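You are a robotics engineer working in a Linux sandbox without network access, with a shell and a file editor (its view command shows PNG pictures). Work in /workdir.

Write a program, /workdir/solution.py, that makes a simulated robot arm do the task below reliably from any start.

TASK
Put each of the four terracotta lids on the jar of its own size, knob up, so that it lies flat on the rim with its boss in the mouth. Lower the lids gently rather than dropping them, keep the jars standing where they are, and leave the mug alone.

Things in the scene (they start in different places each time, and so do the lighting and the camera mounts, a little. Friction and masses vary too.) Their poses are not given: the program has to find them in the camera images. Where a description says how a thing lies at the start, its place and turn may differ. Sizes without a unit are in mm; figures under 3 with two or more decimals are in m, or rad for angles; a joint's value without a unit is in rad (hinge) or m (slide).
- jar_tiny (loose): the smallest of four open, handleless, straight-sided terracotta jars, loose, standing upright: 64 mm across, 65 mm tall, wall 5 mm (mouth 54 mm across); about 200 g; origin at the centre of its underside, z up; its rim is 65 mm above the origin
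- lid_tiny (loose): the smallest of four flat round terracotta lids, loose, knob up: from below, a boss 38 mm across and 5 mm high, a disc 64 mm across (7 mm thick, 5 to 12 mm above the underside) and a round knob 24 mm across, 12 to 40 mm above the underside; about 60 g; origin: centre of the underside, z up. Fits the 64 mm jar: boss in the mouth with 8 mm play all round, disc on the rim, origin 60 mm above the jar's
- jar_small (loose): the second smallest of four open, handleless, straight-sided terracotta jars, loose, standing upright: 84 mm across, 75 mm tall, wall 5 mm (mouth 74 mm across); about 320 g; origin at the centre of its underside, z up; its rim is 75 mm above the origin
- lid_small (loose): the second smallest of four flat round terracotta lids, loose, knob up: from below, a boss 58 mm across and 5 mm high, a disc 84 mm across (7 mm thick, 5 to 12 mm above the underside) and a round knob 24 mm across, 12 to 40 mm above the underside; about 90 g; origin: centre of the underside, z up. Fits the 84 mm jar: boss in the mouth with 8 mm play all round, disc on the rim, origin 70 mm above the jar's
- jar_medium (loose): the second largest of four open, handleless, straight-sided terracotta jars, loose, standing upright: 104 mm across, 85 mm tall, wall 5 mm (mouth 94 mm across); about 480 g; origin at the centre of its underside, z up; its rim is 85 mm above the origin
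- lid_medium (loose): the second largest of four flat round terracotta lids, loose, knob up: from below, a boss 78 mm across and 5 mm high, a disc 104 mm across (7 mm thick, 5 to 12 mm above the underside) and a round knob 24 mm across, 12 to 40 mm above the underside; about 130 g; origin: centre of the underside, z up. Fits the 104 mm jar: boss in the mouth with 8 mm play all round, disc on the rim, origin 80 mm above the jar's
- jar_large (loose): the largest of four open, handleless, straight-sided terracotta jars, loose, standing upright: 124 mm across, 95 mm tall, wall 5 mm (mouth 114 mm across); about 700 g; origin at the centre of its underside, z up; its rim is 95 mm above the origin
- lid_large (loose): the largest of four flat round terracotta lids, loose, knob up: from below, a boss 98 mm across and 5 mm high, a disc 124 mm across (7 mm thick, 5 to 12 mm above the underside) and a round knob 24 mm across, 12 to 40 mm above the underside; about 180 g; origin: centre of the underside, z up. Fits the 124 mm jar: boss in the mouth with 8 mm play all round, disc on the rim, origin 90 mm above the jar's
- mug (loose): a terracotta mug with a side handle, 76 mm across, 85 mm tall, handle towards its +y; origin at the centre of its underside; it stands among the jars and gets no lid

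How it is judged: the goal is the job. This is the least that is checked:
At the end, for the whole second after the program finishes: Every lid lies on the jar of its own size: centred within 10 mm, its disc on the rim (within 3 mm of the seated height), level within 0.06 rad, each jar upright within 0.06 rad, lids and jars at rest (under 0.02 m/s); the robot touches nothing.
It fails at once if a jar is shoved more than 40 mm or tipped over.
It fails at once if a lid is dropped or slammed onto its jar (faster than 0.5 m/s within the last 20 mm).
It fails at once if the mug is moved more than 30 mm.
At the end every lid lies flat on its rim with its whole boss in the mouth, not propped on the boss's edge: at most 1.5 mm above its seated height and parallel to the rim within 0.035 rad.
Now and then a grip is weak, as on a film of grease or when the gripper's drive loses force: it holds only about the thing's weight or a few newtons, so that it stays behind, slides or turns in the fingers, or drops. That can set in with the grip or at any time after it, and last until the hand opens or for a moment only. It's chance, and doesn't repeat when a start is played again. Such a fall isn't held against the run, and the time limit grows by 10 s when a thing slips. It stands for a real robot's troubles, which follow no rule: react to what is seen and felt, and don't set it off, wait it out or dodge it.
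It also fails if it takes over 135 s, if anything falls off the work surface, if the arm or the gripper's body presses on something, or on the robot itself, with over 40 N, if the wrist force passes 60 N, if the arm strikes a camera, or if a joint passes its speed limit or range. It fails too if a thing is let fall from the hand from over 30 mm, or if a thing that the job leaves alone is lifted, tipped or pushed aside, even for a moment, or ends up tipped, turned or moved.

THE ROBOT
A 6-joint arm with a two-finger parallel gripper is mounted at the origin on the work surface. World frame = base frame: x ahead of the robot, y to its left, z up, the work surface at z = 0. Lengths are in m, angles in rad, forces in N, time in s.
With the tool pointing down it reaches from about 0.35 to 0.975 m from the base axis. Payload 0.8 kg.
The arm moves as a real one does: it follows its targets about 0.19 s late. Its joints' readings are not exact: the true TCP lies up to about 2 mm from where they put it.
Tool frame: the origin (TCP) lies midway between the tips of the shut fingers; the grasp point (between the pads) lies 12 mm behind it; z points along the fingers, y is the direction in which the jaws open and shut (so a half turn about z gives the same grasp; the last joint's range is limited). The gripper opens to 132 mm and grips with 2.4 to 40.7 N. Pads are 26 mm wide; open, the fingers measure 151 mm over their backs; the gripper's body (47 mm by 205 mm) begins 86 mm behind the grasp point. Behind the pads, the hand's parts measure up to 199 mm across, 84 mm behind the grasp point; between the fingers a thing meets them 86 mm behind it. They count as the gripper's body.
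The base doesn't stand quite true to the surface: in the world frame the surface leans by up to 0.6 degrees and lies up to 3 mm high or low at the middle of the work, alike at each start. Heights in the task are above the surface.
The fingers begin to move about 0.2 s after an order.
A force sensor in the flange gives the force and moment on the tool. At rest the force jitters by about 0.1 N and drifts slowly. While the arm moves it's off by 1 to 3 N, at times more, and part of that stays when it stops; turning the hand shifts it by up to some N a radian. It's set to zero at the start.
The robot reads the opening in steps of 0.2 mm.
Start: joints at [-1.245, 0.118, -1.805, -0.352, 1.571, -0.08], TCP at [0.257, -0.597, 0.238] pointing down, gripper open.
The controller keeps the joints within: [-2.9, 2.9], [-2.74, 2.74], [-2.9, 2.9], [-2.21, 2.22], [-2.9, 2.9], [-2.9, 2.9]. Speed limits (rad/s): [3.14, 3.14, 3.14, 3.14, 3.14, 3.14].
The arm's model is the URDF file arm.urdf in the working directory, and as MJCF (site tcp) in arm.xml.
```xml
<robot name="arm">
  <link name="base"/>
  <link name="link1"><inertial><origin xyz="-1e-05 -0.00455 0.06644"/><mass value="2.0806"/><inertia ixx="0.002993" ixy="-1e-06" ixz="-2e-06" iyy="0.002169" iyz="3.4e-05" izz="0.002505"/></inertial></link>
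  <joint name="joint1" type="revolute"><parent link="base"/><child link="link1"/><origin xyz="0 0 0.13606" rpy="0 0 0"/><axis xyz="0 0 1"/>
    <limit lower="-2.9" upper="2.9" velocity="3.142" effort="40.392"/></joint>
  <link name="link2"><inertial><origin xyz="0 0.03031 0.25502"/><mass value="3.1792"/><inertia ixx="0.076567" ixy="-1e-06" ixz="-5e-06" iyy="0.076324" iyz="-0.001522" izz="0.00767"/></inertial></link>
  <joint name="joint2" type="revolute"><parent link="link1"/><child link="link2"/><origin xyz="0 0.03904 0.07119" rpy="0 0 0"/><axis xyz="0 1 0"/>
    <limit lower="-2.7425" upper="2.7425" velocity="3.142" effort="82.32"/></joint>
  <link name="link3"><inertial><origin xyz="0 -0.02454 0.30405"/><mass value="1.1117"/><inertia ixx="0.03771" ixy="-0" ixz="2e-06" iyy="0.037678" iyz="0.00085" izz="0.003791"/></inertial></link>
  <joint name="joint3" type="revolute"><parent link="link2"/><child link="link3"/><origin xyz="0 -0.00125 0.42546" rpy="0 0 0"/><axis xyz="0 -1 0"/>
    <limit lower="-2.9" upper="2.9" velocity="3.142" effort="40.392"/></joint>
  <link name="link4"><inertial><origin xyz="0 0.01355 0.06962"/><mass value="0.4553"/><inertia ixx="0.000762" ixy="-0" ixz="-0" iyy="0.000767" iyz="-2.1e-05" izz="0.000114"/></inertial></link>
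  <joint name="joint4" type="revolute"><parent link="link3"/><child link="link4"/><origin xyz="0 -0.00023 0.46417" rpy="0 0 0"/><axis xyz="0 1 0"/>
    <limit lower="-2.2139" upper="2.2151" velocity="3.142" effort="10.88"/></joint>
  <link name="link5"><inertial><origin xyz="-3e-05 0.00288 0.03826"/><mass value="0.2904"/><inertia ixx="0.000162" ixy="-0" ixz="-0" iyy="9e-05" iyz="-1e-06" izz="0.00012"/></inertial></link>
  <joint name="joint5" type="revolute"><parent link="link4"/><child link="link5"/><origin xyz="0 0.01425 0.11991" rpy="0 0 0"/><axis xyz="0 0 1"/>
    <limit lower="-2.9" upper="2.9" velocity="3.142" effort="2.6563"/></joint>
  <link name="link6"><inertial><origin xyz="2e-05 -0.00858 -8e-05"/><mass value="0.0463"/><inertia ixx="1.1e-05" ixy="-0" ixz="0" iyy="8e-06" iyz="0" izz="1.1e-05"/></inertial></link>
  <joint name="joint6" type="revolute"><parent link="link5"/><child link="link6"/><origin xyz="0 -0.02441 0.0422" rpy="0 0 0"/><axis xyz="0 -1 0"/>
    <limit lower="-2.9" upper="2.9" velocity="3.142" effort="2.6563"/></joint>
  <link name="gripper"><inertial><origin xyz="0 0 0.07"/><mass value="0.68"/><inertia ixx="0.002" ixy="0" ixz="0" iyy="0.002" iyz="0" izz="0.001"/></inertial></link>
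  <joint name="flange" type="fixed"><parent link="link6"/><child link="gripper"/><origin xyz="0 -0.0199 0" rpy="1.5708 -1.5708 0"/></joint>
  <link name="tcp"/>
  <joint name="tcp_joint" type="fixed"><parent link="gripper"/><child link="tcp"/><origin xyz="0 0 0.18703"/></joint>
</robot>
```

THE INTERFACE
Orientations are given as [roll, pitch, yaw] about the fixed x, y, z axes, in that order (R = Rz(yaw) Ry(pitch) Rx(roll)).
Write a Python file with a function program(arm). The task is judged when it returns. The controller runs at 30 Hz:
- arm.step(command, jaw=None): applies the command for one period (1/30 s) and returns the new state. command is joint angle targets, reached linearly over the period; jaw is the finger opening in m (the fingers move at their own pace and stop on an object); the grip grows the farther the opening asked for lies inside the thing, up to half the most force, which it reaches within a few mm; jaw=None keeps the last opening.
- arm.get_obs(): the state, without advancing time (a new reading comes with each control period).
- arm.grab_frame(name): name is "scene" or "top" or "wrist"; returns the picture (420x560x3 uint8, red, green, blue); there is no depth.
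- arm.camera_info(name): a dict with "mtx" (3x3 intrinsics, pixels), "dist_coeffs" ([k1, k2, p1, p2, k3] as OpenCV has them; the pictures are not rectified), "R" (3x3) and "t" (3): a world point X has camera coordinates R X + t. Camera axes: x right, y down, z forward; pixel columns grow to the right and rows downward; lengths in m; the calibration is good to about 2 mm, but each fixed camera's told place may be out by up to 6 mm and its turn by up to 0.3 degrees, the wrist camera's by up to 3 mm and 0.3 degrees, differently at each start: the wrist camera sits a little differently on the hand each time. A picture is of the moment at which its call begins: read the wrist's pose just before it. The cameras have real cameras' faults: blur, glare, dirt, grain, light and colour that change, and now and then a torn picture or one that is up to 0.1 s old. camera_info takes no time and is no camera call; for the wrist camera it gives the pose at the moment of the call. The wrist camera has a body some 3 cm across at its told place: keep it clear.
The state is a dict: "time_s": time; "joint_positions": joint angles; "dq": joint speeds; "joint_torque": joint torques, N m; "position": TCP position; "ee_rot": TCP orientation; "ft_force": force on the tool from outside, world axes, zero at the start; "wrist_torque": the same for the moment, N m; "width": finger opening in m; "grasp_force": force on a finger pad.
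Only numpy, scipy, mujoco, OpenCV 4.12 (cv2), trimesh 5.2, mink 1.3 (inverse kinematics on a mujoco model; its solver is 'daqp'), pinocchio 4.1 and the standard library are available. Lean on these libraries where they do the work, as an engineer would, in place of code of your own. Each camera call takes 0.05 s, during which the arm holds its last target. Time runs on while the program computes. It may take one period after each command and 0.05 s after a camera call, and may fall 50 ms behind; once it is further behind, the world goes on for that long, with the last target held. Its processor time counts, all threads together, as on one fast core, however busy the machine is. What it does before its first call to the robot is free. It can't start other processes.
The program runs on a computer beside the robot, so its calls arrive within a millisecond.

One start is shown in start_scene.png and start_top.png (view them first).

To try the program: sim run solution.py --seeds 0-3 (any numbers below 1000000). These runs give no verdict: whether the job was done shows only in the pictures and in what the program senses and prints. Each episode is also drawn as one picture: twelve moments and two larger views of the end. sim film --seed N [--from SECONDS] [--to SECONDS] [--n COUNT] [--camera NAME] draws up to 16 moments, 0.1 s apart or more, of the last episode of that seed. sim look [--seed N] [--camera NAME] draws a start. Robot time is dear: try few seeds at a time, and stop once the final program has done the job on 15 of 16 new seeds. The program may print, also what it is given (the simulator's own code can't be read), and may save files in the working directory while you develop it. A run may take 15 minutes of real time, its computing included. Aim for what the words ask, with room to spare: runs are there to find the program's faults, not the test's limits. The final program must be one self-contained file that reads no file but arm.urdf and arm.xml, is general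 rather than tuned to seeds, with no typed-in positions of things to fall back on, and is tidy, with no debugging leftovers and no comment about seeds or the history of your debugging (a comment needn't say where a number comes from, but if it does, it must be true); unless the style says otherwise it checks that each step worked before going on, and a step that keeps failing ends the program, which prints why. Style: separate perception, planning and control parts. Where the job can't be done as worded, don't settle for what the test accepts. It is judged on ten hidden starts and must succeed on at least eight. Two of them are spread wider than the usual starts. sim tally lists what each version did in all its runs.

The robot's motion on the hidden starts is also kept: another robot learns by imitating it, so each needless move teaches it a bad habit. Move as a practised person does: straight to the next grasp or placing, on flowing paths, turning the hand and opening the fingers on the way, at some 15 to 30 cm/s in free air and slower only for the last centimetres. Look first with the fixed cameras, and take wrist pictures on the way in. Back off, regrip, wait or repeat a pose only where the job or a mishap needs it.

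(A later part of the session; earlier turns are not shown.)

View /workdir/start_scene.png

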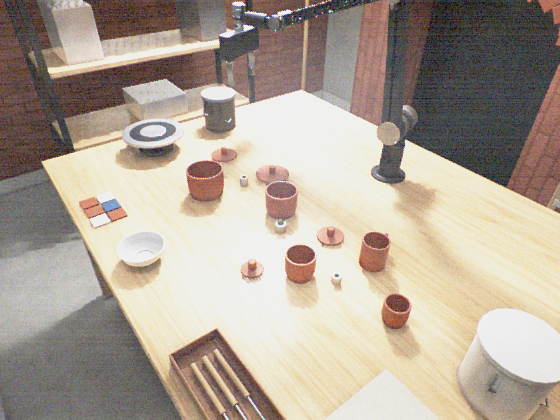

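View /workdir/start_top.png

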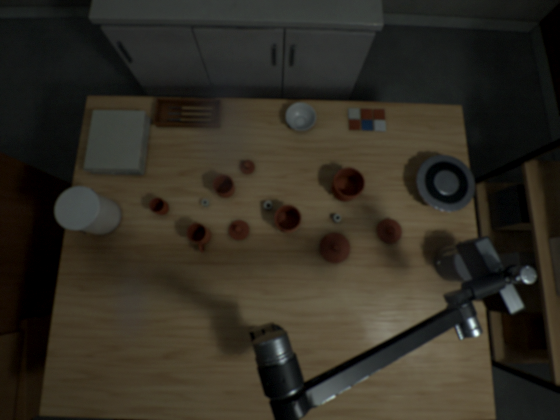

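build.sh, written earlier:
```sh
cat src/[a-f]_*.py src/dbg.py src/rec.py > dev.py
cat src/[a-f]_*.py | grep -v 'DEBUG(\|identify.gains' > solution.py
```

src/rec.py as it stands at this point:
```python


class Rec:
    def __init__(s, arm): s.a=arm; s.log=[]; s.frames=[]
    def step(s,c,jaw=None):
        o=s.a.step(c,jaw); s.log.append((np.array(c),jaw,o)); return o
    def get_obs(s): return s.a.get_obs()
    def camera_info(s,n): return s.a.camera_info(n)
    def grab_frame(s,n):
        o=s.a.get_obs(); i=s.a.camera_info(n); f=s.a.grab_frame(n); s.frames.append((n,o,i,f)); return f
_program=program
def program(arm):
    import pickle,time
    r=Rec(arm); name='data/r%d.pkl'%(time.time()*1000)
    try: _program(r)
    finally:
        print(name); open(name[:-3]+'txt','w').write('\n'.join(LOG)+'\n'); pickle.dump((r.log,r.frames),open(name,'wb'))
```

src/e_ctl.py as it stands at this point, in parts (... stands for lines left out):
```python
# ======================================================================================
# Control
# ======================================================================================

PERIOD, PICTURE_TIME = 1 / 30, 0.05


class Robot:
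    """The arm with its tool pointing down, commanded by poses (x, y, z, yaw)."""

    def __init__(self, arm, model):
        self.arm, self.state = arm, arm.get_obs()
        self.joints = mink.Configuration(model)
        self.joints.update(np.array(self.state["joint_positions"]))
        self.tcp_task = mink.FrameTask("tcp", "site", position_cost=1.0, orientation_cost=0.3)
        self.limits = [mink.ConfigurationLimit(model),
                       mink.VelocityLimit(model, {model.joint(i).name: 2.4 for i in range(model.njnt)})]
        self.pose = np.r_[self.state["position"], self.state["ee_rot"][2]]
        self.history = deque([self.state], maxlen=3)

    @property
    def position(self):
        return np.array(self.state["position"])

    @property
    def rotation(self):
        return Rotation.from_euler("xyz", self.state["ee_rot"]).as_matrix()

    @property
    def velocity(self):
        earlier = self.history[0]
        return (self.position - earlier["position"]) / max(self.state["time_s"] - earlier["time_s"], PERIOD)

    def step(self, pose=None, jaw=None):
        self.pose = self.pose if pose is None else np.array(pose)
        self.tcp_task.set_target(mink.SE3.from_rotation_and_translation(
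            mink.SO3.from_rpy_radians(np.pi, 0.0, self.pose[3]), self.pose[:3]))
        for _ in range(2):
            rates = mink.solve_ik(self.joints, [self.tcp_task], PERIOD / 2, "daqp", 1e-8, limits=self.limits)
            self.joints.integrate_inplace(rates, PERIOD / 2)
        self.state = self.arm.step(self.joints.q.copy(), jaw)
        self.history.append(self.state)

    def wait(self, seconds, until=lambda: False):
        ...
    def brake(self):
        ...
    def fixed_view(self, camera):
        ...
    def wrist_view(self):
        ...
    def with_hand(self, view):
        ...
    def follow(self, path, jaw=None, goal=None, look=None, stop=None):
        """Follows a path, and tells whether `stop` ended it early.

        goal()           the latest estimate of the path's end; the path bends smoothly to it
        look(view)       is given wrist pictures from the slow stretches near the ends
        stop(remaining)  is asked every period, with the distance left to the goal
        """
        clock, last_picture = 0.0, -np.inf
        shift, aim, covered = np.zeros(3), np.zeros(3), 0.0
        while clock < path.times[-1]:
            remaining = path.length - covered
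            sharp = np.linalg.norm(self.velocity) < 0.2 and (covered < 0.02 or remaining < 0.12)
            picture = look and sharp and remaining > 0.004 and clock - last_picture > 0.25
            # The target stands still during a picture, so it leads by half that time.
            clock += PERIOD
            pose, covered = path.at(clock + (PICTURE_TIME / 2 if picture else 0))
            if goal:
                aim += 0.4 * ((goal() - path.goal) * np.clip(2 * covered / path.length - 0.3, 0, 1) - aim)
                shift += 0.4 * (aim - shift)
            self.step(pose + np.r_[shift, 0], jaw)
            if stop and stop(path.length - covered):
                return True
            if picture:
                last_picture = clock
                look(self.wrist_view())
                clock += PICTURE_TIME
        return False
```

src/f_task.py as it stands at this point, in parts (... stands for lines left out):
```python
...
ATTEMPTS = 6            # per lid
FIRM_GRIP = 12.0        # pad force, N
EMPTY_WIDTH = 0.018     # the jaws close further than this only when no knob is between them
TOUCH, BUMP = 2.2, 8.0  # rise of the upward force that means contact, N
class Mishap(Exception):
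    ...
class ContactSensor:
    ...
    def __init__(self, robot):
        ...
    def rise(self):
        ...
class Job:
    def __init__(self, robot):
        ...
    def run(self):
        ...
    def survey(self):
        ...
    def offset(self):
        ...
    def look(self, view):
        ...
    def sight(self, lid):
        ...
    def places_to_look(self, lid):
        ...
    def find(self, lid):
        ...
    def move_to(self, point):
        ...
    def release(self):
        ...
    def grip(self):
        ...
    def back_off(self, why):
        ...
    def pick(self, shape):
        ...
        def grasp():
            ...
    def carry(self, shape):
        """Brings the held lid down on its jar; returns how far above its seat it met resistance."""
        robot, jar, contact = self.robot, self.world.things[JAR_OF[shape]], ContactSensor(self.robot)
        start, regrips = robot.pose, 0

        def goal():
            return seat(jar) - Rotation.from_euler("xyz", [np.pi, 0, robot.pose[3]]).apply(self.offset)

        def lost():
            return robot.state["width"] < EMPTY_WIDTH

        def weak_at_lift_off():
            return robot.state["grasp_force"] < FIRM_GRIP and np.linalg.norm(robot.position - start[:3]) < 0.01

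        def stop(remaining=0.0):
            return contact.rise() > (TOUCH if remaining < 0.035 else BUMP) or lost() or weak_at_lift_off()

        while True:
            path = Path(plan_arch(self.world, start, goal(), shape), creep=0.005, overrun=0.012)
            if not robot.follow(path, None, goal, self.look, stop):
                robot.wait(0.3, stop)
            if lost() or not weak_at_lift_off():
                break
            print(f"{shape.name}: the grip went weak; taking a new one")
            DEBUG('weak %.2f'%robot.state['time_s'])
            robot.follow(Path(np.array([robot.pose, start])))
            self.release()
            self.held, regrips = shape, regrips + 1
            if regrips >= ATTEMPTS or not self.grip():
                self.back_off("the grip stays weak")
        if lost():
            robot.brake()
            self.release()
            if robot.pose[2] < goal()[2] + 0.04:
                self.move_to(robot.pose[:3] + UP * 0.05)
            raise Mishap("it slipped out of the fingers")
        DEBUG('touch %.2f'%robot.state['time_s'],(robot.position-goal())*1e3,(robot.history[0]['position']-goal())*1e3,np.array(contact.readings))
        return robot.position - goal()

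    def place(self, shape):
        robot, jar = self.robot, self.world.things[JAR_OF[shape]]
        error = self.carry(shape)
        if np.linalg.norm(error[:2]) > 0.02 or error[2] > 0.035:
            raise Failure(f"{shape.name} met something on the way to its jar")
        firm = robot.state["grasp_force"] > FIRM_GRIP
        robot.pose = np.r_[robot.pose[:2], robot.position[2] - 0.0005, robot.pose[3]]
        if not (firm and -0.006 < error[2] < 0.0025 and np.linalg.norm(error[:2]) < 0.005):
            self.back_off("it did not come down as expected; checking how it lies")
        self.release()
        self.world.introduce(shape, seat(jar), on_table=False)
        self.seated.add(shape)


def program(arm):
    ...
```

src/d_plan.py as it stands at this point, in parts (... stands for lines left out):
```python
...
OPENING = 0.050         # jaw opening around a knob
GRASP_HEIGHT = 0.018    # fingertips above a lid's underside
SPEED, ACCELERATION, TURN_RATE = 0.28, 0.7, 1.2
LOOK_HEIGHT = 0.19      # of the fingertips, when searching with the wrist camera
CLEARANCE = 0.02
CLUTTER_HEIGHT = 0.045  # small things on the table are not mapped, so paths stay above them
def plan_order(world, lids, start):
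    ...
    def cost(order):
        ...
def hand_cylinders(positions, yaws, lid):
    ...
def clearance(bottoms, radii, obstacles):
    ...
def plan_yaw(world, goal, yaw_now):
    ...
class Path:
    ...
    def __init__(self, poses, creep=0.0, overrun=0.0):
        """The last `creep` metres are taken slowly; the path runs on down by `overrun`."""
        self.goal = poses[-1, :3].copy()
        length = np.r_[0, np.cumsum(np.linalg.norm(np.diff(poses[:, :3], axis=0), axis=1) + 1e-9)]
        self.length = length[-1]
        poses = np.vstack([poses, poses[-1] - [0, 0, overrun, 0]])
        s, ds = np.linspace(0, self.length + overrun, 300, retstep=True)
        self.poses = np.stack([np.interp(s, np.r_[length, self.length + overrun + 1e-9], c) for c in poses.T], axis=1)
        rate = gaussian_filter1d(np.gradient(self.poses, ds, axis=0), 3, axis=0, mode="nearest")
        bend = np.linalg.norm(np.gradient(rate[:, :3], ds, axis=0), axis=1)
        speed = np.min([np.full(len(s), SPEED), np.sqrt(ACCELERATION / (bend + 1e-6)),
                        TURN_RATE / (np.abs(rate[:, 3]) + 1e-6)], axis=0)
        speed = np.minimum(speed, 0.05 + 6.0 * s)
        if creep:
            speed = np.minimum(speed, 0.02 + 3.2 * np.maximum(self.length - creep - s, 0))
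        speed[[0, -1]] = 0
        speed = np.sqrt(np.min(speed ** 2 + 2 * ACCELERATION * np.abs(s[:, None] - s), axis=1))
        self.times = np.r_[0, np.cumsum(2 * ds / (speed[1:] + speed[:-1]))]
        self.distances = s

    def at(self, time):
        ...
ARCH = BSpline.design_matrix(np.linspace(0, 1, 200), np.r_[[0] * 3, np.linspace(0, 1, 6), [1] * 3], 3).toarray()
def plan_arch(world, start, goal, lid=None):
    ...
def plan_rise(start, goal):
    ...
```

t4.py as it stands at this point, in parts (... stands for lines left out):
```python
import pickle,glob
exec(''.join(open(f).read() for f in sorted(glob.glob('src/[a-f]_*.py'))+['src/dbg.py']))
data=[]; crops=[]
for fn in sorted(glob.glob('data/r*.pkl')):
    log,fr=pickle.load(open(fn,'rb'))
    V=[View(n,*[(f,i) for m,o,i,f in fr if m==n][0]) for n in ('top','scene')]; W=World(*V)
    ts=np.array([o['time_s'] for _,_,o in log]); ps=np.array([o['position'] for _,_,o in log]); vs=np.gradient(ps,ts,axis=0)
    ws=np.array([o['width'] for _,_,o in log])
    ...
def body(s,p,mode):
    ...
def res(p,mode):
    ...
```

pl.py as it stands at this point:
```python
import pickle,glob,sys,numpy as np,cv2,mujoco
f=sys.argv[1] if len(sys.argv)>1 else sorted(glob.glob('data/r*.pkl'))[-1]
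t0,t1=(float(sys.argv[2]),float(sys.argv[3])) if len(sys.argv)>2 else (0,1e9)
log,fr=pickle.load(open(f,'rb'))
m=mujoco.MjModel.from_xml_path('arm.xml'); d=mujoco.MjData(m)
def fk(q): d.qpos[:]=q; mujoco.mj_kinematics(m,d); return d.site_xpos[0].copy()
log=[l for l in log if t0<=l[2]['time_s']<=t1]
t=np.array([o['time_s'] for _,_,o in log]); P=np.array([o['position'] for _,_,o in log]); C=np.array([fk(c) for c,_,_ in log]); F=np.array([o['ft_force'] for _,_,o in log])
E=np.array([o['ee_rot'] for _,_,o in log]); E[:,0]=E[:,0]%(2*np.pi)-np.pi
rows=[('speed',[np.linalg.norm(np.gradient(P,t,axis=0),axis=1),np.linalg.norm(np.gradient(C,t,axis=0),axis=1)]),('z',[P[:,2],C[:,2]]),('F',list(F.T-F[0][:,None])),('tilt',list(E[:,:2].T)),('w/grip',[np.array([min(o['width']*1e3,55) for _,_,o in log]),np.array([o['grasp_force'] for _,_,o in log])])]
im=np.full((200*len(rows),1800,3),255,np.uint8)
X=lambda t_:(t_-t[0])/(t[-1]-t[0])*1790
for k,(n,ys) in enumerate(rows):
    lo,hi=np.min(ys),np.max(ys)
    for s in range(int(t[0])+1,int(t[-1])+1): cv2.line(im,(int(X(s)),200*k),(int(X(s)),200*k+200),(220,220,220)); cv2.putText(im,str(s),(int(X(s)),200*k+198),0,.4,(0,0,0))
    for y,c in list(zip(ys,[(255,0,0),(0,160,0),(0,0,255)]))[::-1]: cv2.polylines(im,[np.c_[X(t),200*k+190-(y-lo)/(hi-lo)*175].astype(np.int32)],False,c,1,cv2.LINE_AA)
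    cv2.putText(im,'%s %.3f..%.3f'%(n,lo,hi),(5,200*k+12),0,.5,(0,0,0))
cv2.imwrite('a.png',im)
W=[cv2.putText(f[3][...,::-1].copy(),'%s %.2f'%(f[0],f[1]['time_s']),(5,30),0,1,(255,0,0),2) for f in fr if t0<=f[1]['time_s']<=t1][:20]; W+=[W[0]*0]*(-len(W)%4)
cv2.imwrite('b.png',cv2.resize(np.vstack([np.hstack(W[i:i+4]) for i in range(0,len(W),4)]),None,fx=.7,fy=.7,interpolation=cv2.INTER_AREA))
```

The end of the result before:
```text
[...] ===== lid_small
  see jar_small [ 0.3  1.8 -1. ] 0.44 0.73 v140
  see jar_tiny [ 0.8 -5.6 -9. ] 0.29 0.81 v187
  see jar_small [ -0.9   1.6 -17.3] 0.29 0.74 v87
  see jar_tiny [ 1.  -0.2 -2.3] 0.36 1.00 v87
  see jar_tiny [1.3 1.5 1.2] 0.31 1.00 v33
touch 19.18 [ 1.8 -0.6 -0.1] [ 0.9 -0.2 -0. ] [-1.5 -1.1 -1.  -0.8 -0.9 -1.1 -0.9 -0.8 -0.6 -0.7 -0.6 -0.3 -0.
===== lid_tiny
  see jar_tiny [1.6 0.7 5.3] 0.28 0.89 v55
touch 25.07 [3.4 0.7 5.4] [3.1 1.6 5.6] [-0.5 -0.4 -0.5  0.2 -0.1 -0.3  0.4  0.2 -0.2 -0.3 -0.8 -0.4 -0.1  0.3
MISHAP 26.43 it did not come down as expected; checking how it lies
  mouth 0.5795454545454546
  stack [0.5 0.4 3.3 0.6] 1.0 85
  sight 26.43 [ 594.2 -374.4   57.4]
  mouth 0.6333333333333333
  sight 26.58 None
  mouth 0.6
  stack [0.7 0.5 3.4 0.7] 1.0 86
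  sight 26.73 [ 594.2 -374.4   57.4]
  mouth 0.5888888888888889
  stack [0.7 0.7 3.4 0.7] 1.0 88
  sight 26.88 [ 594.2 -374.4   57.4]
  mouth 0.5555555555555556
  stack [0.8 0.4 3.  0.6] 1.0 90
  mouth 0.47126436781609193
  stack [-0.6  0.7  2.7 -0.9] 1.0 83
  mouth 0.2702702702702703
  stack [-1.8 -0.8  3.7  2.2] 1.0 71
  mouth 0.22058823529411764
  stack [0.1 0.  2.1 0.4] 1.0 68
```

```bash
cd /workdir; sed -i "s|name='data/r%d.pkl'%(time.time()\*1000)|name='data/r%d_%s.pkl'%(time.time(),__import__('os').urandom(2).hex())|" src/rec.py
tail -60 data/r1799221911586.txt | head -34 | cut -c1-200; python3 pl.py data/r1799221911586.pkl 22 37;  python3 - <<E
import pickle,numpy as np
log,fr=pickle.load(open('data/r1799221911586.pkl','rb'))
for _,_,o in log:
  if 24.5<o['time_s']<25.6: print('%.2f'%o['time_s'],np.round(o['position']*1e3,1),np.round(o['ft_force'],1),np.round(o['wrist_torque'],2),round(o['grasp_force'],1))
E
```

View /workdir/b.png

View /workdir/pics/film_28_8.png

```text
pic 13.83 [380.8 238.6 106.1]
pic 15.55 [496.1 -24.5  95.5]
  see lid_small [ 0.4 -0.3 -0.3] 0.87 0.97 v145
pic 15.83 [506.4 -40.5  57.4]
  see jar_small [ 0.3  1.8 -1. ] 0.44 0.73 v140
  see lid_small [-0.5 -0.3  0.7] 0.68 0.98 v140
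grip 16.75 0.023549999999999998 20.349088311195374
arch [116.9 136.7] lack 0.0 yaw 0.00
pic 16.78 [502.9 -36.7  17.2]
  held [-0.9 -1.5 18. ] 0.60 0.96
pic 18.10 [ 562.7 -143.7  131.1]
  held [-1.5 -1.6 19. ] 0.28 0.96
  see jar_tiny [ 0.8 -5.6 -9. ] 0.29 0.81 v187
pic 18.38 [ 572.  -157.3  110.1]
  see jar_small [ -0.9   1.6 -17.3] 0.29 0.74 v87
  see jar_tiny [ 1.  -0.2 -2.3] 0.36 1.00 v87
  see lid_tiny [-1.1 -1.   1.7] 0.48 1.00 v87
pic 18.67 [ 577.9 -159.3   99.4]
  see jar_tiny [1.3 1.5 1.2] 0.31 1.00 v33
  see lid_tiny [-0.8  1.   0.2] 0.44 0.98 v33
touch 19.18 [ 1.8 -0.6 -0.1] [ 0.9 -0.2 -0. ] [-1.5 -1.1 -1.  -0.8 -0.9 -1.1 -0.9 -0.8 -0.6 -0.7 -0.6 -0.3 -0.5  0.4  1.   2.4]
===== lid_tiny
arch [131.  117.2] lack 0.0 yaw 0.00
pic 19.48 [ 573.9 -159.    83.2]
  see lid_tiny [-0.5  1.6 -1.1] 0.32 0.97 v61
pic 20.90 [699.4  -5.4 101.2]
  see lid_tiny [ 0.   0.3 -1.6] 0.99 0.99 v147
pic 21.18 [708.9   5.1  57.1]
  see lid_tiny [-0.5  0.  -0.6] 0.81 0.99 v130
pic 21.47 [709.7   0.4  31.6]
  see lid_tiny [-2.1  0.1 -5.3] 0.66 1.00 v86
grip 22.08 0.023549999999999998 20.350683331489563
arch [117.2 125.6] lack 0.0 yaw 0.00
pic 22.12 [707.4   1.   17.6]
24.52 [ 596.4 -373.3  100.2] [ 0.4 -2.9 -0.5] [-0.01  0.03  0.04] 20.4
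24.55 [ 597.5 -373.3   98.7] [ 0.2 -1.8 -0.4] [ 0.04 -0.    0.03] 20.3
24.58 [ 598.5 -373.    97.1] [ 0.5 -1.4 -0.5] [ 0.04 -0.02  0.05] 20.3
24.62 [ 599.2 -372.7   95.3] [ 0.5 -1.3  0.2] [ 0.03 -0.    0.04] 20.3
24.65 [ 599.7 -372.5   93.7] [ 0.6 -1.4 -0.1] [0.01 0.02 0.01] 20.3
24.73 [ 600.5 -373.1   90.6] [ 0.9 -1.5 -0.3] [ 0.03 -0.    0.03] 20.3
24.77 [ 600.3 -373.2   89.4] [ 0.7 -1.4  0.4] [0.   0.03 0.03] 20.3
24.80 [ 599.9 -373.    87.9] [ 0.7 -1.2  0.2] [0.02 0.01 0.05] 20.4
24.83 [ 599.4 -372.8   86.2] [ 0.6 -2.  -0.2] [0.02 0.03 0.03] 20.4
24.87 [ 598.9 -372.5   84.6] [ 0.8 -1.8 -0.3] [0.04 0.01 0.04] 20.3
24.90 [ 598.5 -372.2   83.2] [ 0.6 -1.4 -0.8] [0.04 0.02 0.05] 20.3
24.93 [ 598.1 -372.3   82.1] [ 0.9 -1.2 -0.4] [0.05 0.   0.06] 20.3
24.97 [ 597.4 -373.1   81.2] [ 0.8 -1.6 -0.1] [0.03 0.03 0.05] 20.3
25.00 [ 597.8 -373.5   81.2] [ 0.5 -0.9  0.3] [0.1  0.03 0.05] 20.3
25.03 [ 598.  -374.2   81.2] [ 0.3 -0.9  2.8] [0.19 0.14 0.05] 20.4
25.07 [ 598.2 -374.4   81.1] [-0.5  0.   3.4] [0.32 0.25 0.05] 20.4
25.10 [ 598.5 -374.7   81.1] [-0.7  0.1  4.2] [0.37 0.26 0.03] 20.4
25.13 [ 598.7 -374.9   81.1] [-0.4  0.3  4.3] [0.38 0.25 0.03] 20.4
25.17 [ 598.6 -374.9   81.1] [-0.4  0.7  4.2] [0.37 0.18 0.03] 20.4
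25.20 [ 598.6 -374.9   81.1] [-0.3  0.3  4.2] [0.39 0.18 0.04] 20.4
25.23 [ 598.6 -374.9   81.1] [0.4 0.2 3.8] [0.32 0.04 0.04] 20.4
25.27 [ 598.6 -374.9   81.1] [ 1.1 -0.2  3.4] [ 0.27 -0.07  0.05] 20.4
25.30 [ 597.  -375.7   80.4] [ 1.4 -1.   0.4] [ 0.05 -0.07  0.03] 0.0
25.33 [ 593.5 -377.2   78.3] [ 0.7 -2.   0.2] [0.01 0.01 0.04] 0.0
25.37 [ 590.6 -377.5   76.1] [ 0.  -1.7 -0.3] [-0.01  0.12  0.06] 0.0
25.40 [ 589.8 -376.9   75. ] [-0.2 -1.3 -1.1] [0.06 0.05 0.06] 0.0
25.43 [ 590.3 -377.1   75.5] [ 0.3 -1.  -0.5] [0.06 0.03 0.06] 0.0
25.47 [ 591.1 -377.9   76.7] [ 0.7 -1.6  0.5] [ 0.03 -0.03  0.04] 0.0
25.50 [ 591.3 -378.5   77.4] [ 0.9 -1.9  1.1] [ 0.   -0.07  0.04] 0.0
25.53 [ 590.1 -378.4   77.1] [ 1.4 -2.1  0.4] [ 0.02 -0.01  0.05] 0.0
25.57 [ 588.2 -377.6   76.3] [ 0.7 -1.7 -0.9] [0.03 0.03 0.06] 0.0
```

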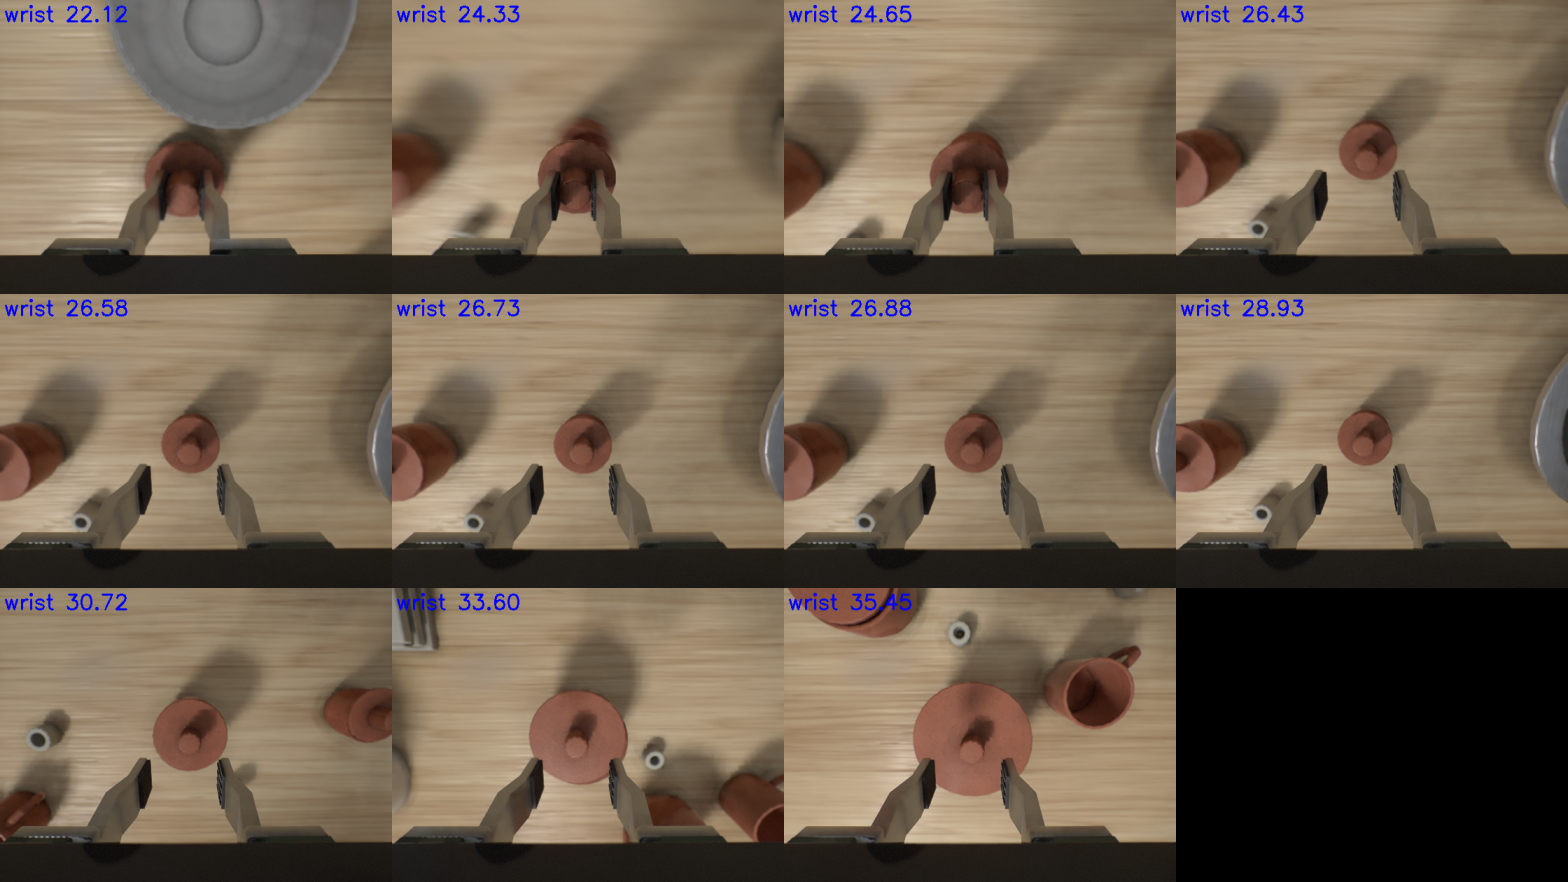

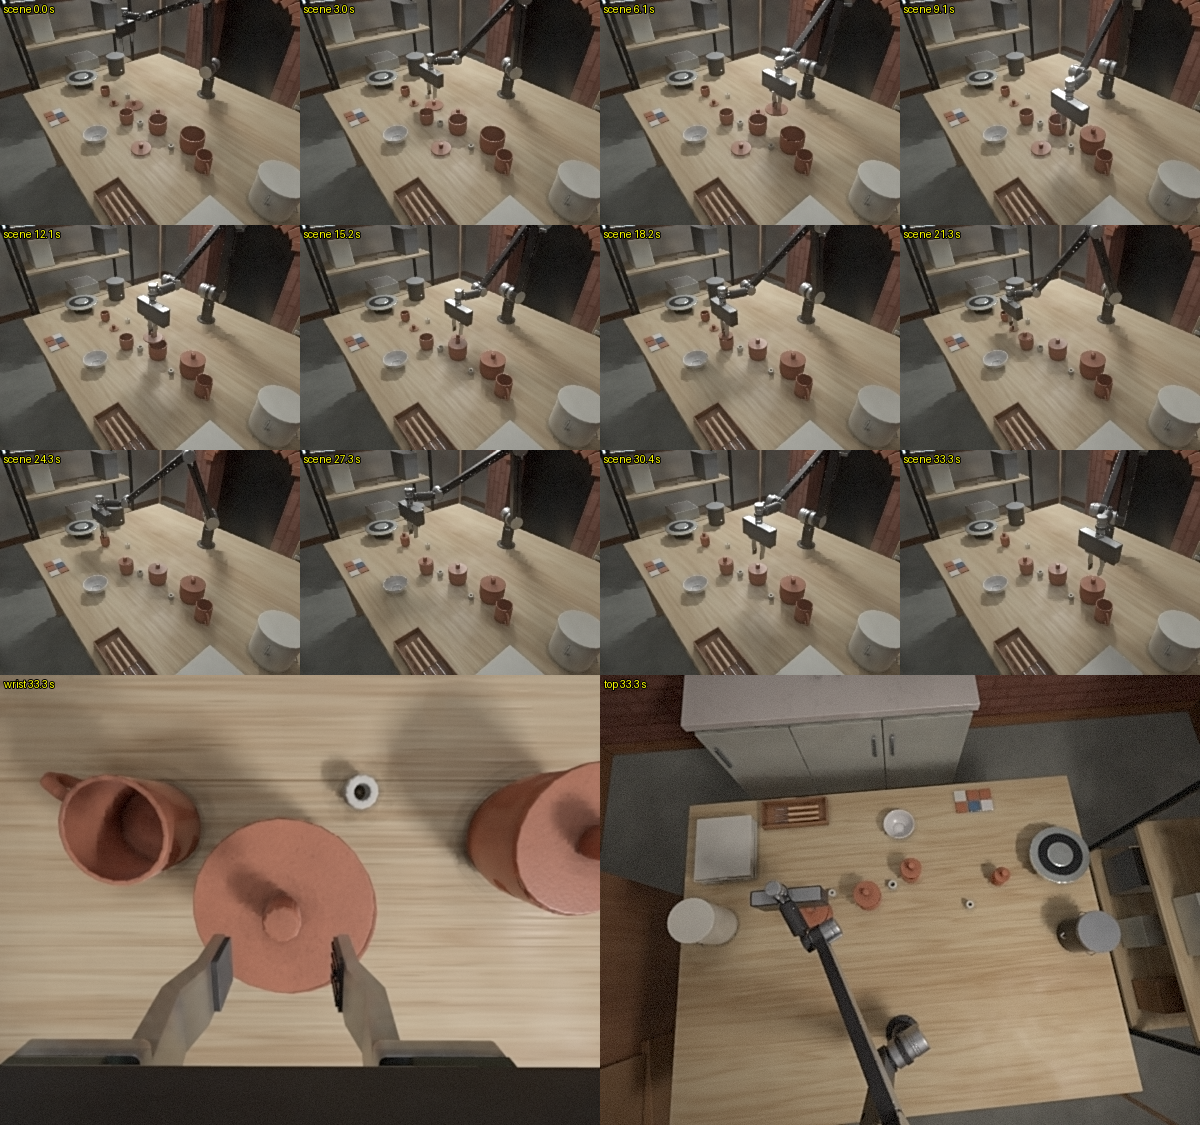

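```bash
cd /workdir; cat > sub.py <<'E'
def sub(f,*pairs):
    f='/workdir/src/'+f; s=open(f).read()
    for a,b in pairs:
        assert a in s,(f,a); s=s.replace(a,b)
    open(f,'w').write(s)
E
python3 - <<'E'
from sub import sub
sub('e_ctl.py',
("PERIOD, PICTURE_TIME = 1 / 30, 0.05\n",'''PERIOD, PICTURE_TIME = 1 / 30, 0.05


class FrictionTrim:
    """Offsets the joint targets by what the joints lack against an ideal arm with the same lag."""

    DELAY, LAG, GAIN = 0.08, 0.105, np.array([0.8, 1.0, 1.0, 0.8, 0.0, 0.0])

    def __init__(self, state):
        self.ideal = np.array(state["joint_positions"])
        self.time = state["time_s"]
        self.targets = deque([np.r_[self.time, self.ideal]], maxlen=16)
        self.offset = np.zeros(6)

    def update(self, target, state):
        """Takes the target of the period that has just ended and the state it led to."""
        now = state["time_s"]
        self.targets.append(np.r_[now - PERIOD + 1e-4, self.targets[-1][1:]])
        self.targets.append(np.r_[now, target])
        times, *joints = np.transpose(self.targets)
        delayed = [np.interp((self.time + now) / 2 - self.DELAY, times, joint) for joint in joints]
        self.ideal += (delayed - self.ideal) * (1 - np.exp((self.time - now) / self.LAG))
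        self.time = now
        lack = np.clip(self.ideal - state["joint_positions"], -0.01, 0.01)
        self.offset += 0.5 * (self.GAIN * lack - self.offset)
'''),
("        self.history = deque(","        self.trim = FrictionTrim(self.state)\n        self.history = deque("),
("        self.state = self.arm.step(self.joints.q.copy(), jaw)\n","        self.state = self.arm.step(self.joints.q + self.trim.offset, jaw)\n        self.trim.update(self.joints.q, self.state)\n"),
("""            # The target stands still during a picture, so it leads by half that time.
            clock += PERIOD
""","""            # The last stretch to a goal is taken more slowly while the hand is off its line.
            off_line = np.linalg.norm((self.position - self.pose[:3])[:2]) if goal and remaining < 0.016 else 0.0
            clock += PERIOD * np.interp(off_line, [0.002, 0.005], [1.0, 0.3])
            # The target stands still during a picture, so it leads by half that time.
"""))
sub('f_task.py',("robot.pose = np.r_[robot.pose[:2], robot.position[2] - 0.0005, robot.pose[3]]","robot.pose = np.r_[robot.pose[:2], robot.position[2] + 0.001, robot.pose[3]]"))
sub('d_plan.py',("0.02 + 3.2 *","0.017 + 3.2 *"))
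sub('f_task.py',("creep=0.005, overrun","creep=0.004, overrun"))
E
cat > ev.py <<'E'
import pickle,sys,re,numpy as np
np.set_printoptions(precision=1,suppress=True,linewidth=200)
for f in sys.argv[1:]:
    log,fr=pickle.load(open(f[:-3]+'pkl','rb')); t=np.array([o['time_s'] for _,_,o in log]); P=np.array([o['position'] for _,_,o in log])*1e3; F=np.array([o['ft_force'][2] for _,_,o in log])
    print(f)
    for l in open(f):
        if l.startswith('==='): n=l.split()[1]
        if l.startswith('touch'):
            k=np.argmin(abs(t-float(l.split()[1]))); print(' ',n,' '.join(re.findall(r'\[.*?\]',l)[:2]),'vz %.0f'%((P[k-6,2]-P[k-3,2])/(t[k-3]-t[k-6])),'after',P[k+6]-P[k],P[k+9]-P[k],P[k+12]-P[k],'F',F[k:k+9:2]-np.median(F[k-14:k-3]))
E
sh build.sh; sim run dev.py --seeds 8-10 | grep -v drawn; python3 ev.py $(ls data/r*_*.txt | tail -3); python3 pl.py $(ls data/r*_*.pkl | tail -1) 0 16
```

View /workdir/a.png

```text
seed 8: ran (36.38 s, 0.59 s of it while the program computed)
  peaks (forces smoothed over 0.04 s; joint_speed as a share of its limit): {'wrist_N': 4.1, 'joint_speed': 0.24}
  printed:
    final lid_tiny [-0.9 -1.8] [ 1.2 -1.5]
    final lid_small [3.  0.7] [-0.6 -2.3]
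    final lid_medium [ 2.3 -1.4] [ 0.1 -0.3]
    final lid_large [3.8 3.8] [-1.7 -1.7]
    All four lids are on their jars.
    data/r1799222050_6ab0.pkl
seed 9: ran (42.18 s, 0.31 s of it while the program computed)
  peaks (forces smoothed over 0.04 s; joint_speed as a share of its limit): {'wrist_N': 9.27, 'joint_speed': 0.24}
  printed:
    lid_tiny: it did not come down as expected; checking how it lies
    final lid_tiny [-0.8  1.1] [1.4 0.2]
    final lid_small [ 2.9 -1.4] [0.2 1.9]
    final lid_medium [3.1 1.3] [0.3 0.3]
    final lid_large [ 1.2 -1.5] [0.1 0.6]
    All four lids are on their jars.
    data/r1799222050_83dd.pkl
seed 10: ran (40.13 s, 0.32 s of it while the program computed)
  peaks (forces smoothed over 0.04 s; joint_speed as a share of its limit): {'wrist_N': 3.82, 'joint_speed': 0.26}
  printed:
    lid_tiny: it did not come down as expected; checking how it lies
    final lid_tiny None None
    final lid_small [ 3.4 -0.4] [-0.9 -0.6]
    final lid_medium [1.3 3.6] [-0.2 -0.5]
    final lid_large [1.8 0.5] [-0.1  0.1]
    All four lids are on their jars.
    data/r1799222050_fe74.pkl
3 run
data/r1799222050_6ab0.txt
  lid_large [1.1 1.3 0.8] [0.2 0.9 0.9] vz 5 after [ 0.4  0.1 -0. ] [-3.  -1.8 -3.5] [-2.9 -2.5 -1. ] F [5.1 3.8 3.3 2.9 2.5]
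  lid_medium [ 1.7 -1.6 -0.3] [ 1.1 -2.1 -0.3] vz 10 after [ 0.4  0.3 -0. ] [-4.4  0.3 -4.3] [-6.   4.8 -2.5] F [3.2 4.5 3.9 3.5 0.8]
  lid_small [ 1.5 -0.6 -0.4] [ 0.7 -0.5 -0.3] vz 15 after [ 0.5 -0.1 -0. ] [-4.8  1.  -5. ] [-5.9  1.  -4.2] F [3.8 4.8 4.6 3.8 1.3]
  lid_tiny [-1.5 -3.7 -1.6] [-2.1 -3.4 -1.6] vz 9 after [0.4 0.  0.2] [-1.1  4.8 -4. ] [ 0.8  7.  -3.8] F [3.  3.9 3.4 3.3 1.3]
data/r1799222050_83dd.txt
  lid_small [ 1.2  1.  -0.8] [ 0.2  0.9 -0.7] vz 19 after [ 0.6 -0.1 -0. ] [-2.6 -4.6 -3. ] [-3.4 -6.9 -1.5] F [3.4 4.3 3.1 3.5 1.1]
  lid_large [ 0.8 -2.9  0.2] [ 0.1 -4.   0.3] vz -4 after [ 0.1  1.1 -0.3] [-2.8  5.1 -4.4] [-2.  10.1 -3.8] F [2.7 3.2 3.5 3.7 2.1]
  lid_tiny [ 1.7  0.3 -6.3] [ 0.7  0.2 -6.3] vz 20 after [ 0.5 -0.  -0. ] [ 1.5 -3.6  0.3] [ 2.  -5.8  0.1] F [4.  4.1 3.8 4.6 8.7]
  lid_medium [ 1.8  0.9 -1.1] [ 1.2  0.5 -1.1] vz 10 after [ 0.3  0.2 -0. ] [-3.2 -3.7 -4.5] [-4.4 -3.  -4.8] F [3.8 5.7 5.1 4.3 2.1]
data/r1799222050_fe74.txt
  lid_medium [-0.6  3.2  0.3] [-0.8  2.3  0.4] vz 5 after [0.2 0.2 0. ] [-2.3 -1.2 -3.1] [-0.4 -6.2 -2.6] F [3.5 4.  3.9 3.8 1.1]
  lid_large [1.1 1.  0.5] [0.2 1.2 0.8] vz 18 after [ 0.4 -0.2 -0.2] [-2.2 -3.3 -3.2] [-2.2 -5.  -0.9] F [3.3 4.7 4.  4.5 1.5]
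  lid_small [ 1.  -0.6 -0.5] [ 0.5 -0.5 -0.2] vz 13 after [ 0.5 -0.1 -0. ] [-2.2  2.4 -3. ] [-2.2  5.5 -2.3] F [3.4 4.9 4.  3.2 0.4]
  lid_tiny [4.4 4.7 0.1] [4.1 4.9 0.4] vz 1 after [-1.8 -3.5 -0. ] [-7.4 -7.  -2.5] [-8.6 -8.2 -2.7] F [2.9 2.8 2.7 3.4 0.7]
```

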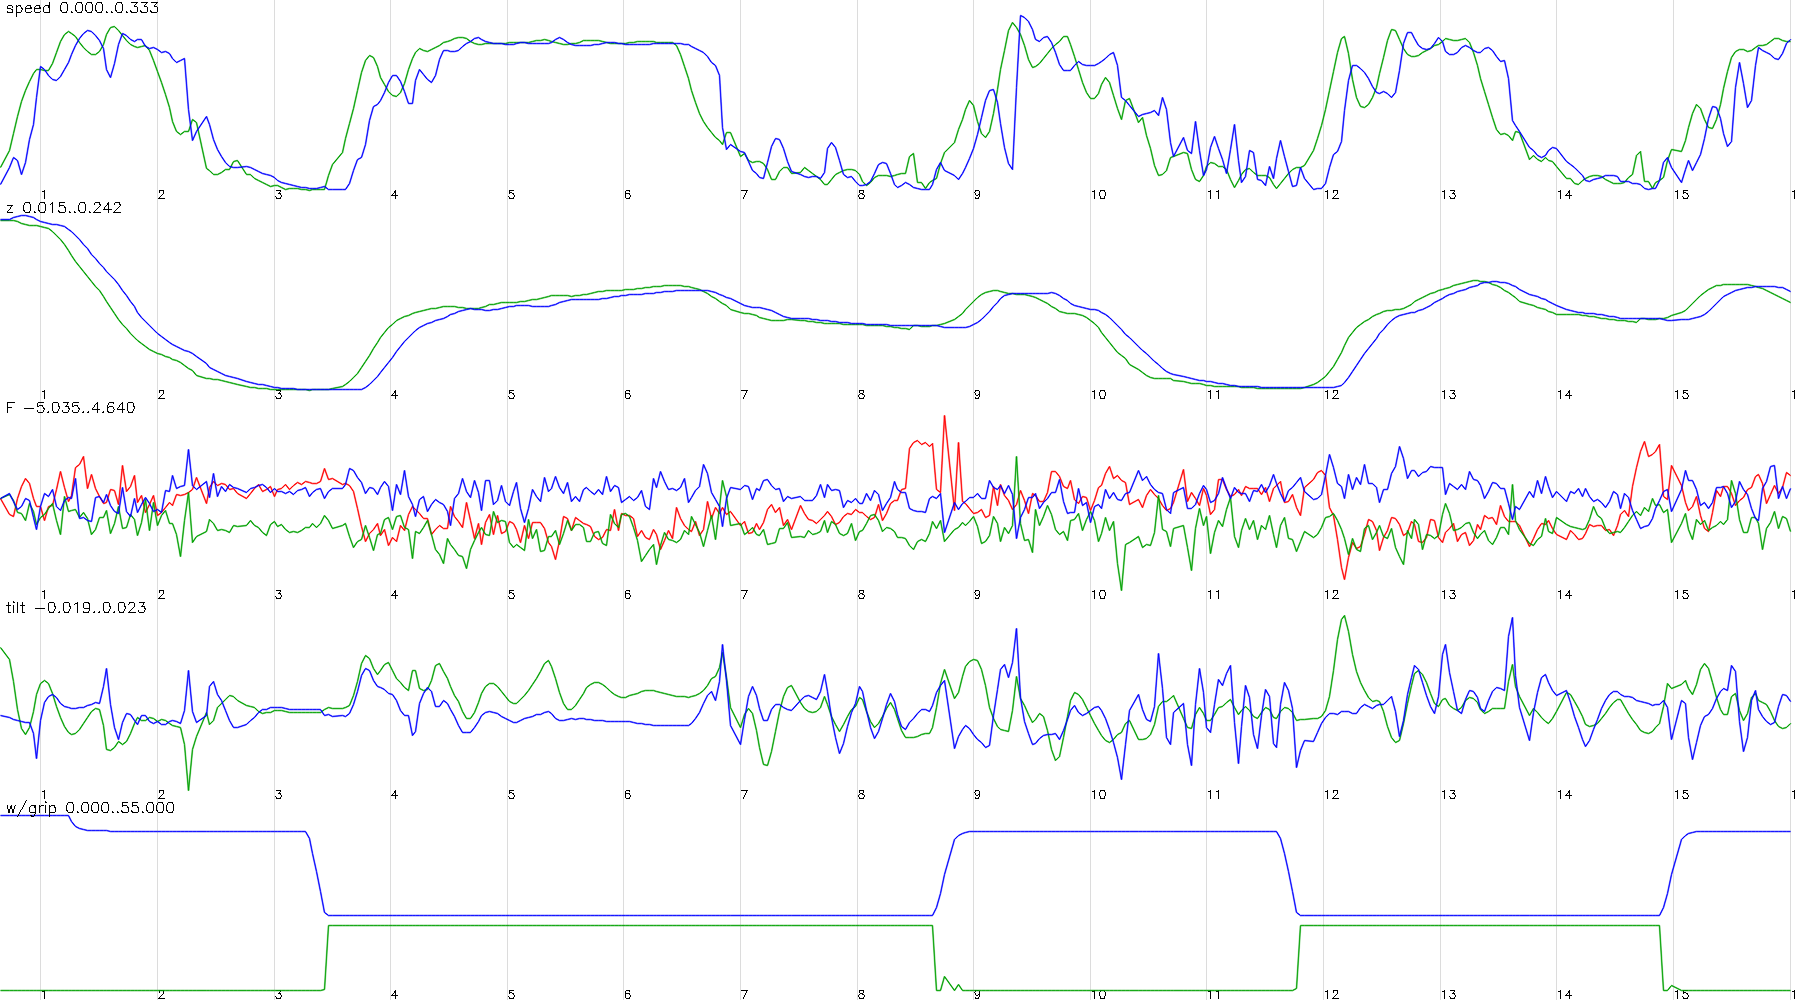

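```bash
cd /workdir; python3 - <<'E'
from sub import sub
s=open('/workdir/src/e_ctl.py').read(); i=s.index('\n\nclass FrictionTrim'); j=s.index('\n\nclass Robot')
open('/workdir/src/e_ctl.py','w').write(s[:i]+s[j:])
sub('e_ctl.py',("        self.trim = FrictionTrim(self.state)\n",""),("self.joints.q + self.trim.offset, jaw)\n        self.trim.update(self.joints.q, self.state)\n","self.joints.q.copy(), jaw)\n"))
E
grep -B22 MISHAP data/r1799222050_83dd.txt | cut -c1-110
cat > t5.py <<'E'
import pickle,glob
exec(''.join(open(f).read() for f in sorted(glob.glob('src/[a-f]_*.py'))+['src/dbg.py']))
ims=[]
for fn in sorted(glob.glob('data/r*.pkl'))[-5:]:
    log,fr=pickle.load(open(fn,'rb'))
    V=[View(n,*[(f,i) for m,o,i,f in fr if m==n][0]) for n in ('top','scene')]; W=World(*V)
    ts=np.array([o['time_s'] for _,_,o in log]); ps=np.array([o['position'] for _,_,o in log]); vs=np.gradient(ps,ts,axis=0)
    for n,o,i,f in fr:
        if n!='wrist' or o['width']>.03: continue
        vel=np.array([np.interp(o['time_s'],ts,c) for c in vs.T])
        d=min(np.linalg.norm((W.things[s].position-o['position'])[:2]) for s in JARS)
        if 0.008<d<0.1 and o['position'][2]>.08: ims.append(cv2.putText(f[60:360,80:480,::-1].copy(),'d%.0f v%.0f'%(d*1e3,np.linalg.norm(vel)*1e3),(5,25),0,.8,(255,0,0),2))
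ims=ims[:16]; ims+=[ims[0]*0]*(-len(ims)%4)
cv2.imwrite('b.png',np.vstack([np.hstack(ims[i:i+4]) for i in range(0,len(ims),4)]))
E
python3 t5.py
```

View /workdir/b.png

```text
  see lid_medium [-0.6  1.8 -2. ] 0.46 0.82 v53
  see lid_tiny [-2.5 -1.8 -3.7] 0.80 0.82 v53
pic 12.79 [ 687.3 -199.3  112.3]
touch 13.64 [ 0.8 -2.9  0.2] [ 0.1 -4.   0.3] [-2.4 -2.3 -2.3 -2.1 -2.3 -2.1 -2.4 -1.6 -2.3 -1.9 -1.  -0.8 -0.
===== lid_tiny
arch [153.9 146.7] lack 0.0 yaw 0.00
pic 13.94 [ 687.4 -192.4  103.5]
  see lid_medium [-1.   3.  -2.8] 0.41 0.95 v77
  see lid_tiny [-2.8 -2.9 -4.5] 0.63 0.88 v77
pic 15.26 [ 610.9 -348.3  136.4]
  see lid_tiny [-0.9  0.8 -4.3] 0.83 0.89 v136
pic 15.54 [ 606.4 -352.8   78.1]
pic 15.93 [ 600.3 -359.7   32.3]
  see lid_tiny [-1.   1.5 -1.6] 0.69 1.00 v65
grip 17.04 0.023549999999999998 20.35028725862503
arch [116.5 130.5] lack 0.0 yaw 0.00
pic 17.07 [ 599.8 -362.7   16.7]
  held [-1.   0.3 19.5] 0.51 0.98
pic 20.29 [368.9 269.3 122.9]
pic 20.64 [375.2 286.   99.6]
  see jar_medium [ 0.5 -0.6  2.8] 0.22 0.83 v49
touch 21.82 [ 1.7  0.3 -6.3] [ 0.7  0.2 -6.3] [-1.1 -0.6 -0.3 -0.5 -0.3  0.5  0.2  0.2  0.6  0.3  0.3  0.4  0.
MISHAP 23.09 it did not come down as expected; checking how it lies
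```

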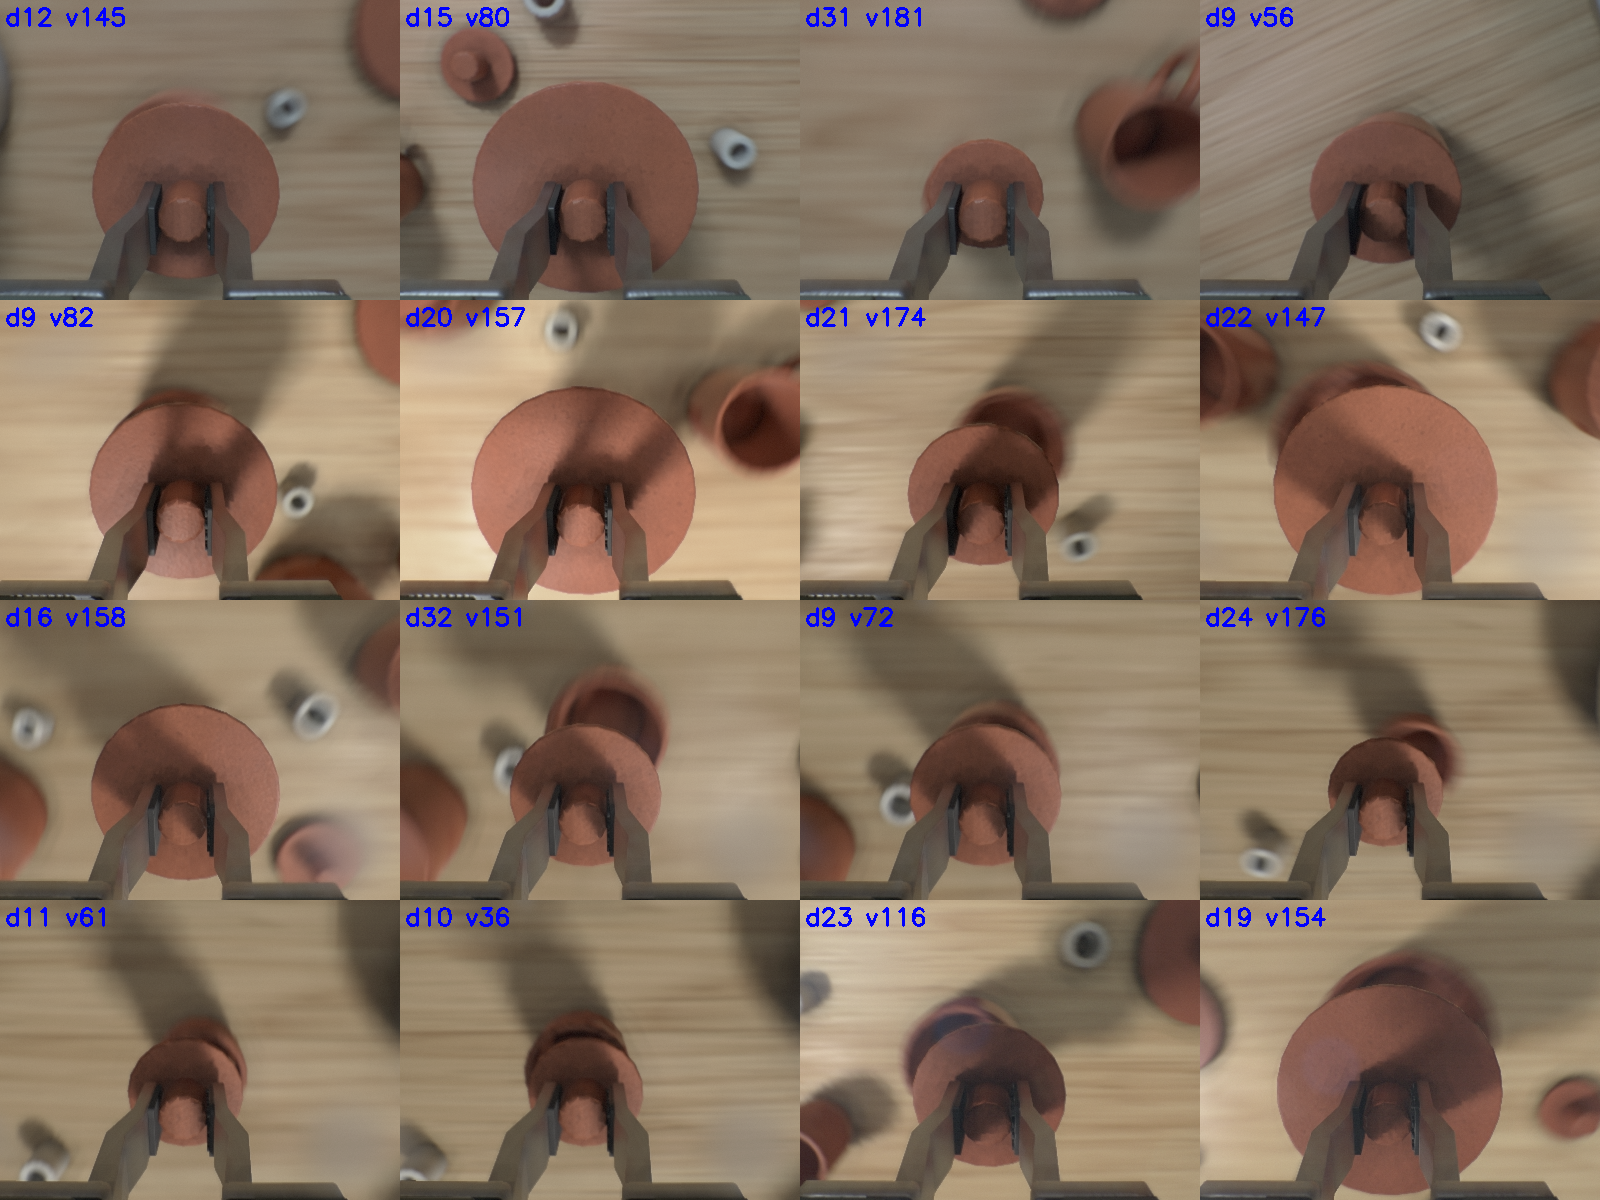

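```bash
cd /workdir; cat > t6.py <<'E'
import pickle,glob,re,numpy as np
np.set_printoptions(precision=2,suppress=True,linewidth=200)
A=[];b=[];E=[]
for f in sorted(glob.glob('data/r*.txt')):
    log,fr=pickle.load(open(f[:-3]+'pkl','rb')); t=np.array([o['time_s'] for _,_,o in log]); P=np.array([o['position'] for _,_,o in log])*1e3; G=np.array([o['grasp_force'] for _,_,o in log])
    for l in open(f):
        if l.startswith('==='): n=l.split()[1]
        if l.startswith('touch'):
            k=np.argmin(abs(t-float(l.split()[1]))); g=np.nonzero(G[:k]<10)[0][-1]+1
            A.append((P[k]-P[g])[:2]/1e3); b.append(P[k,2]-P[g,2]-{'lid_tiny':60,'lid_small':70,'lid_medium':80,'lid_large':90}[n]); E.append(float(re.findall(r'\[(.*?)\]',l)[0].split()[2]))
A=np.c_[A,np.ones(len(A))]; b=np.array(b); x=np.linalg.lstsq(A,b,rcond=None)[0]; print(x,b.std(),(b-A@x).std(),np.std(E)); print(b-A@x); print(np.array(E))
E
python3 t6.py; tail -qn1 data/r1799221558865.txt data/r1799221660628.txt data/r1799221660723.txt data/r1799221699468.txt
```

```text
[ 3.44  7.38 -2.69] 11.578101024356066 11.207102009171768 1.7119758396299467
[  1.18   2.76   3.71   2.98   1.48   1.49   2.82   3.78   3.76   3.53   1.62   1.79   2.14   2.58   0.55   7.12   3.01   3.28   2.85   1.2    3.41   1.82   3.76   0.52   2.81   2.62 -36.35   1.26
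   2.66   2.27   2.92   1.21   2.93 -57.31   2.01   0.54   3.06   2.6    3.62]
[-1.5  0.  -1.2  0.2  1.4  1.1  0.1 -2.6 -1.9  0.4  0.9 -0.6 -2.2 -0.9 -2.3  2.1 -1.1 -1.1  1.2  1.6 -0.8 -0.4 -1.4  0.3  0.3 -0.1  5.4  0.8 -0.3 -0.4 -1.6 -0.8  0.2 -6.3 -1.1  0.3  0.5 -0.5  0.1]
[ 0.8 -1.7  5.1 -0.7 -4.3 -1.4  2.5 -0.9  2.5  1.9 -2.9  0.9  0.6  1.8 -1.   0.4  1.3  1.  -1.  -0.2 -2.2]
[ 1.3 -0.4  2.   2.  -0.8 -0.4  0.6  1.3  0.6 -0.6  0.7 -0.1 -0.8 -1.2 -0.9  0.4  1.4 -0.2 -1.2  0.2 -0.3]
[-0.2  1.   5.9 -0.9 -5.3 -0.3  3.5 -0.9  0.3  2.   3.5  0.3 -3.3  1.2 -0.6  0.8  1.2  0.1 -0.7  0.4  0.3]
[ 0.2  0.9  6.  -0.4  0.2  0.2 -0.4 -0.4  3.5  0.1 -0.3 -5.   1.5 -2.2 -0.6  0.4 -0.5  0.5  1.1  0.3  0.3]
```

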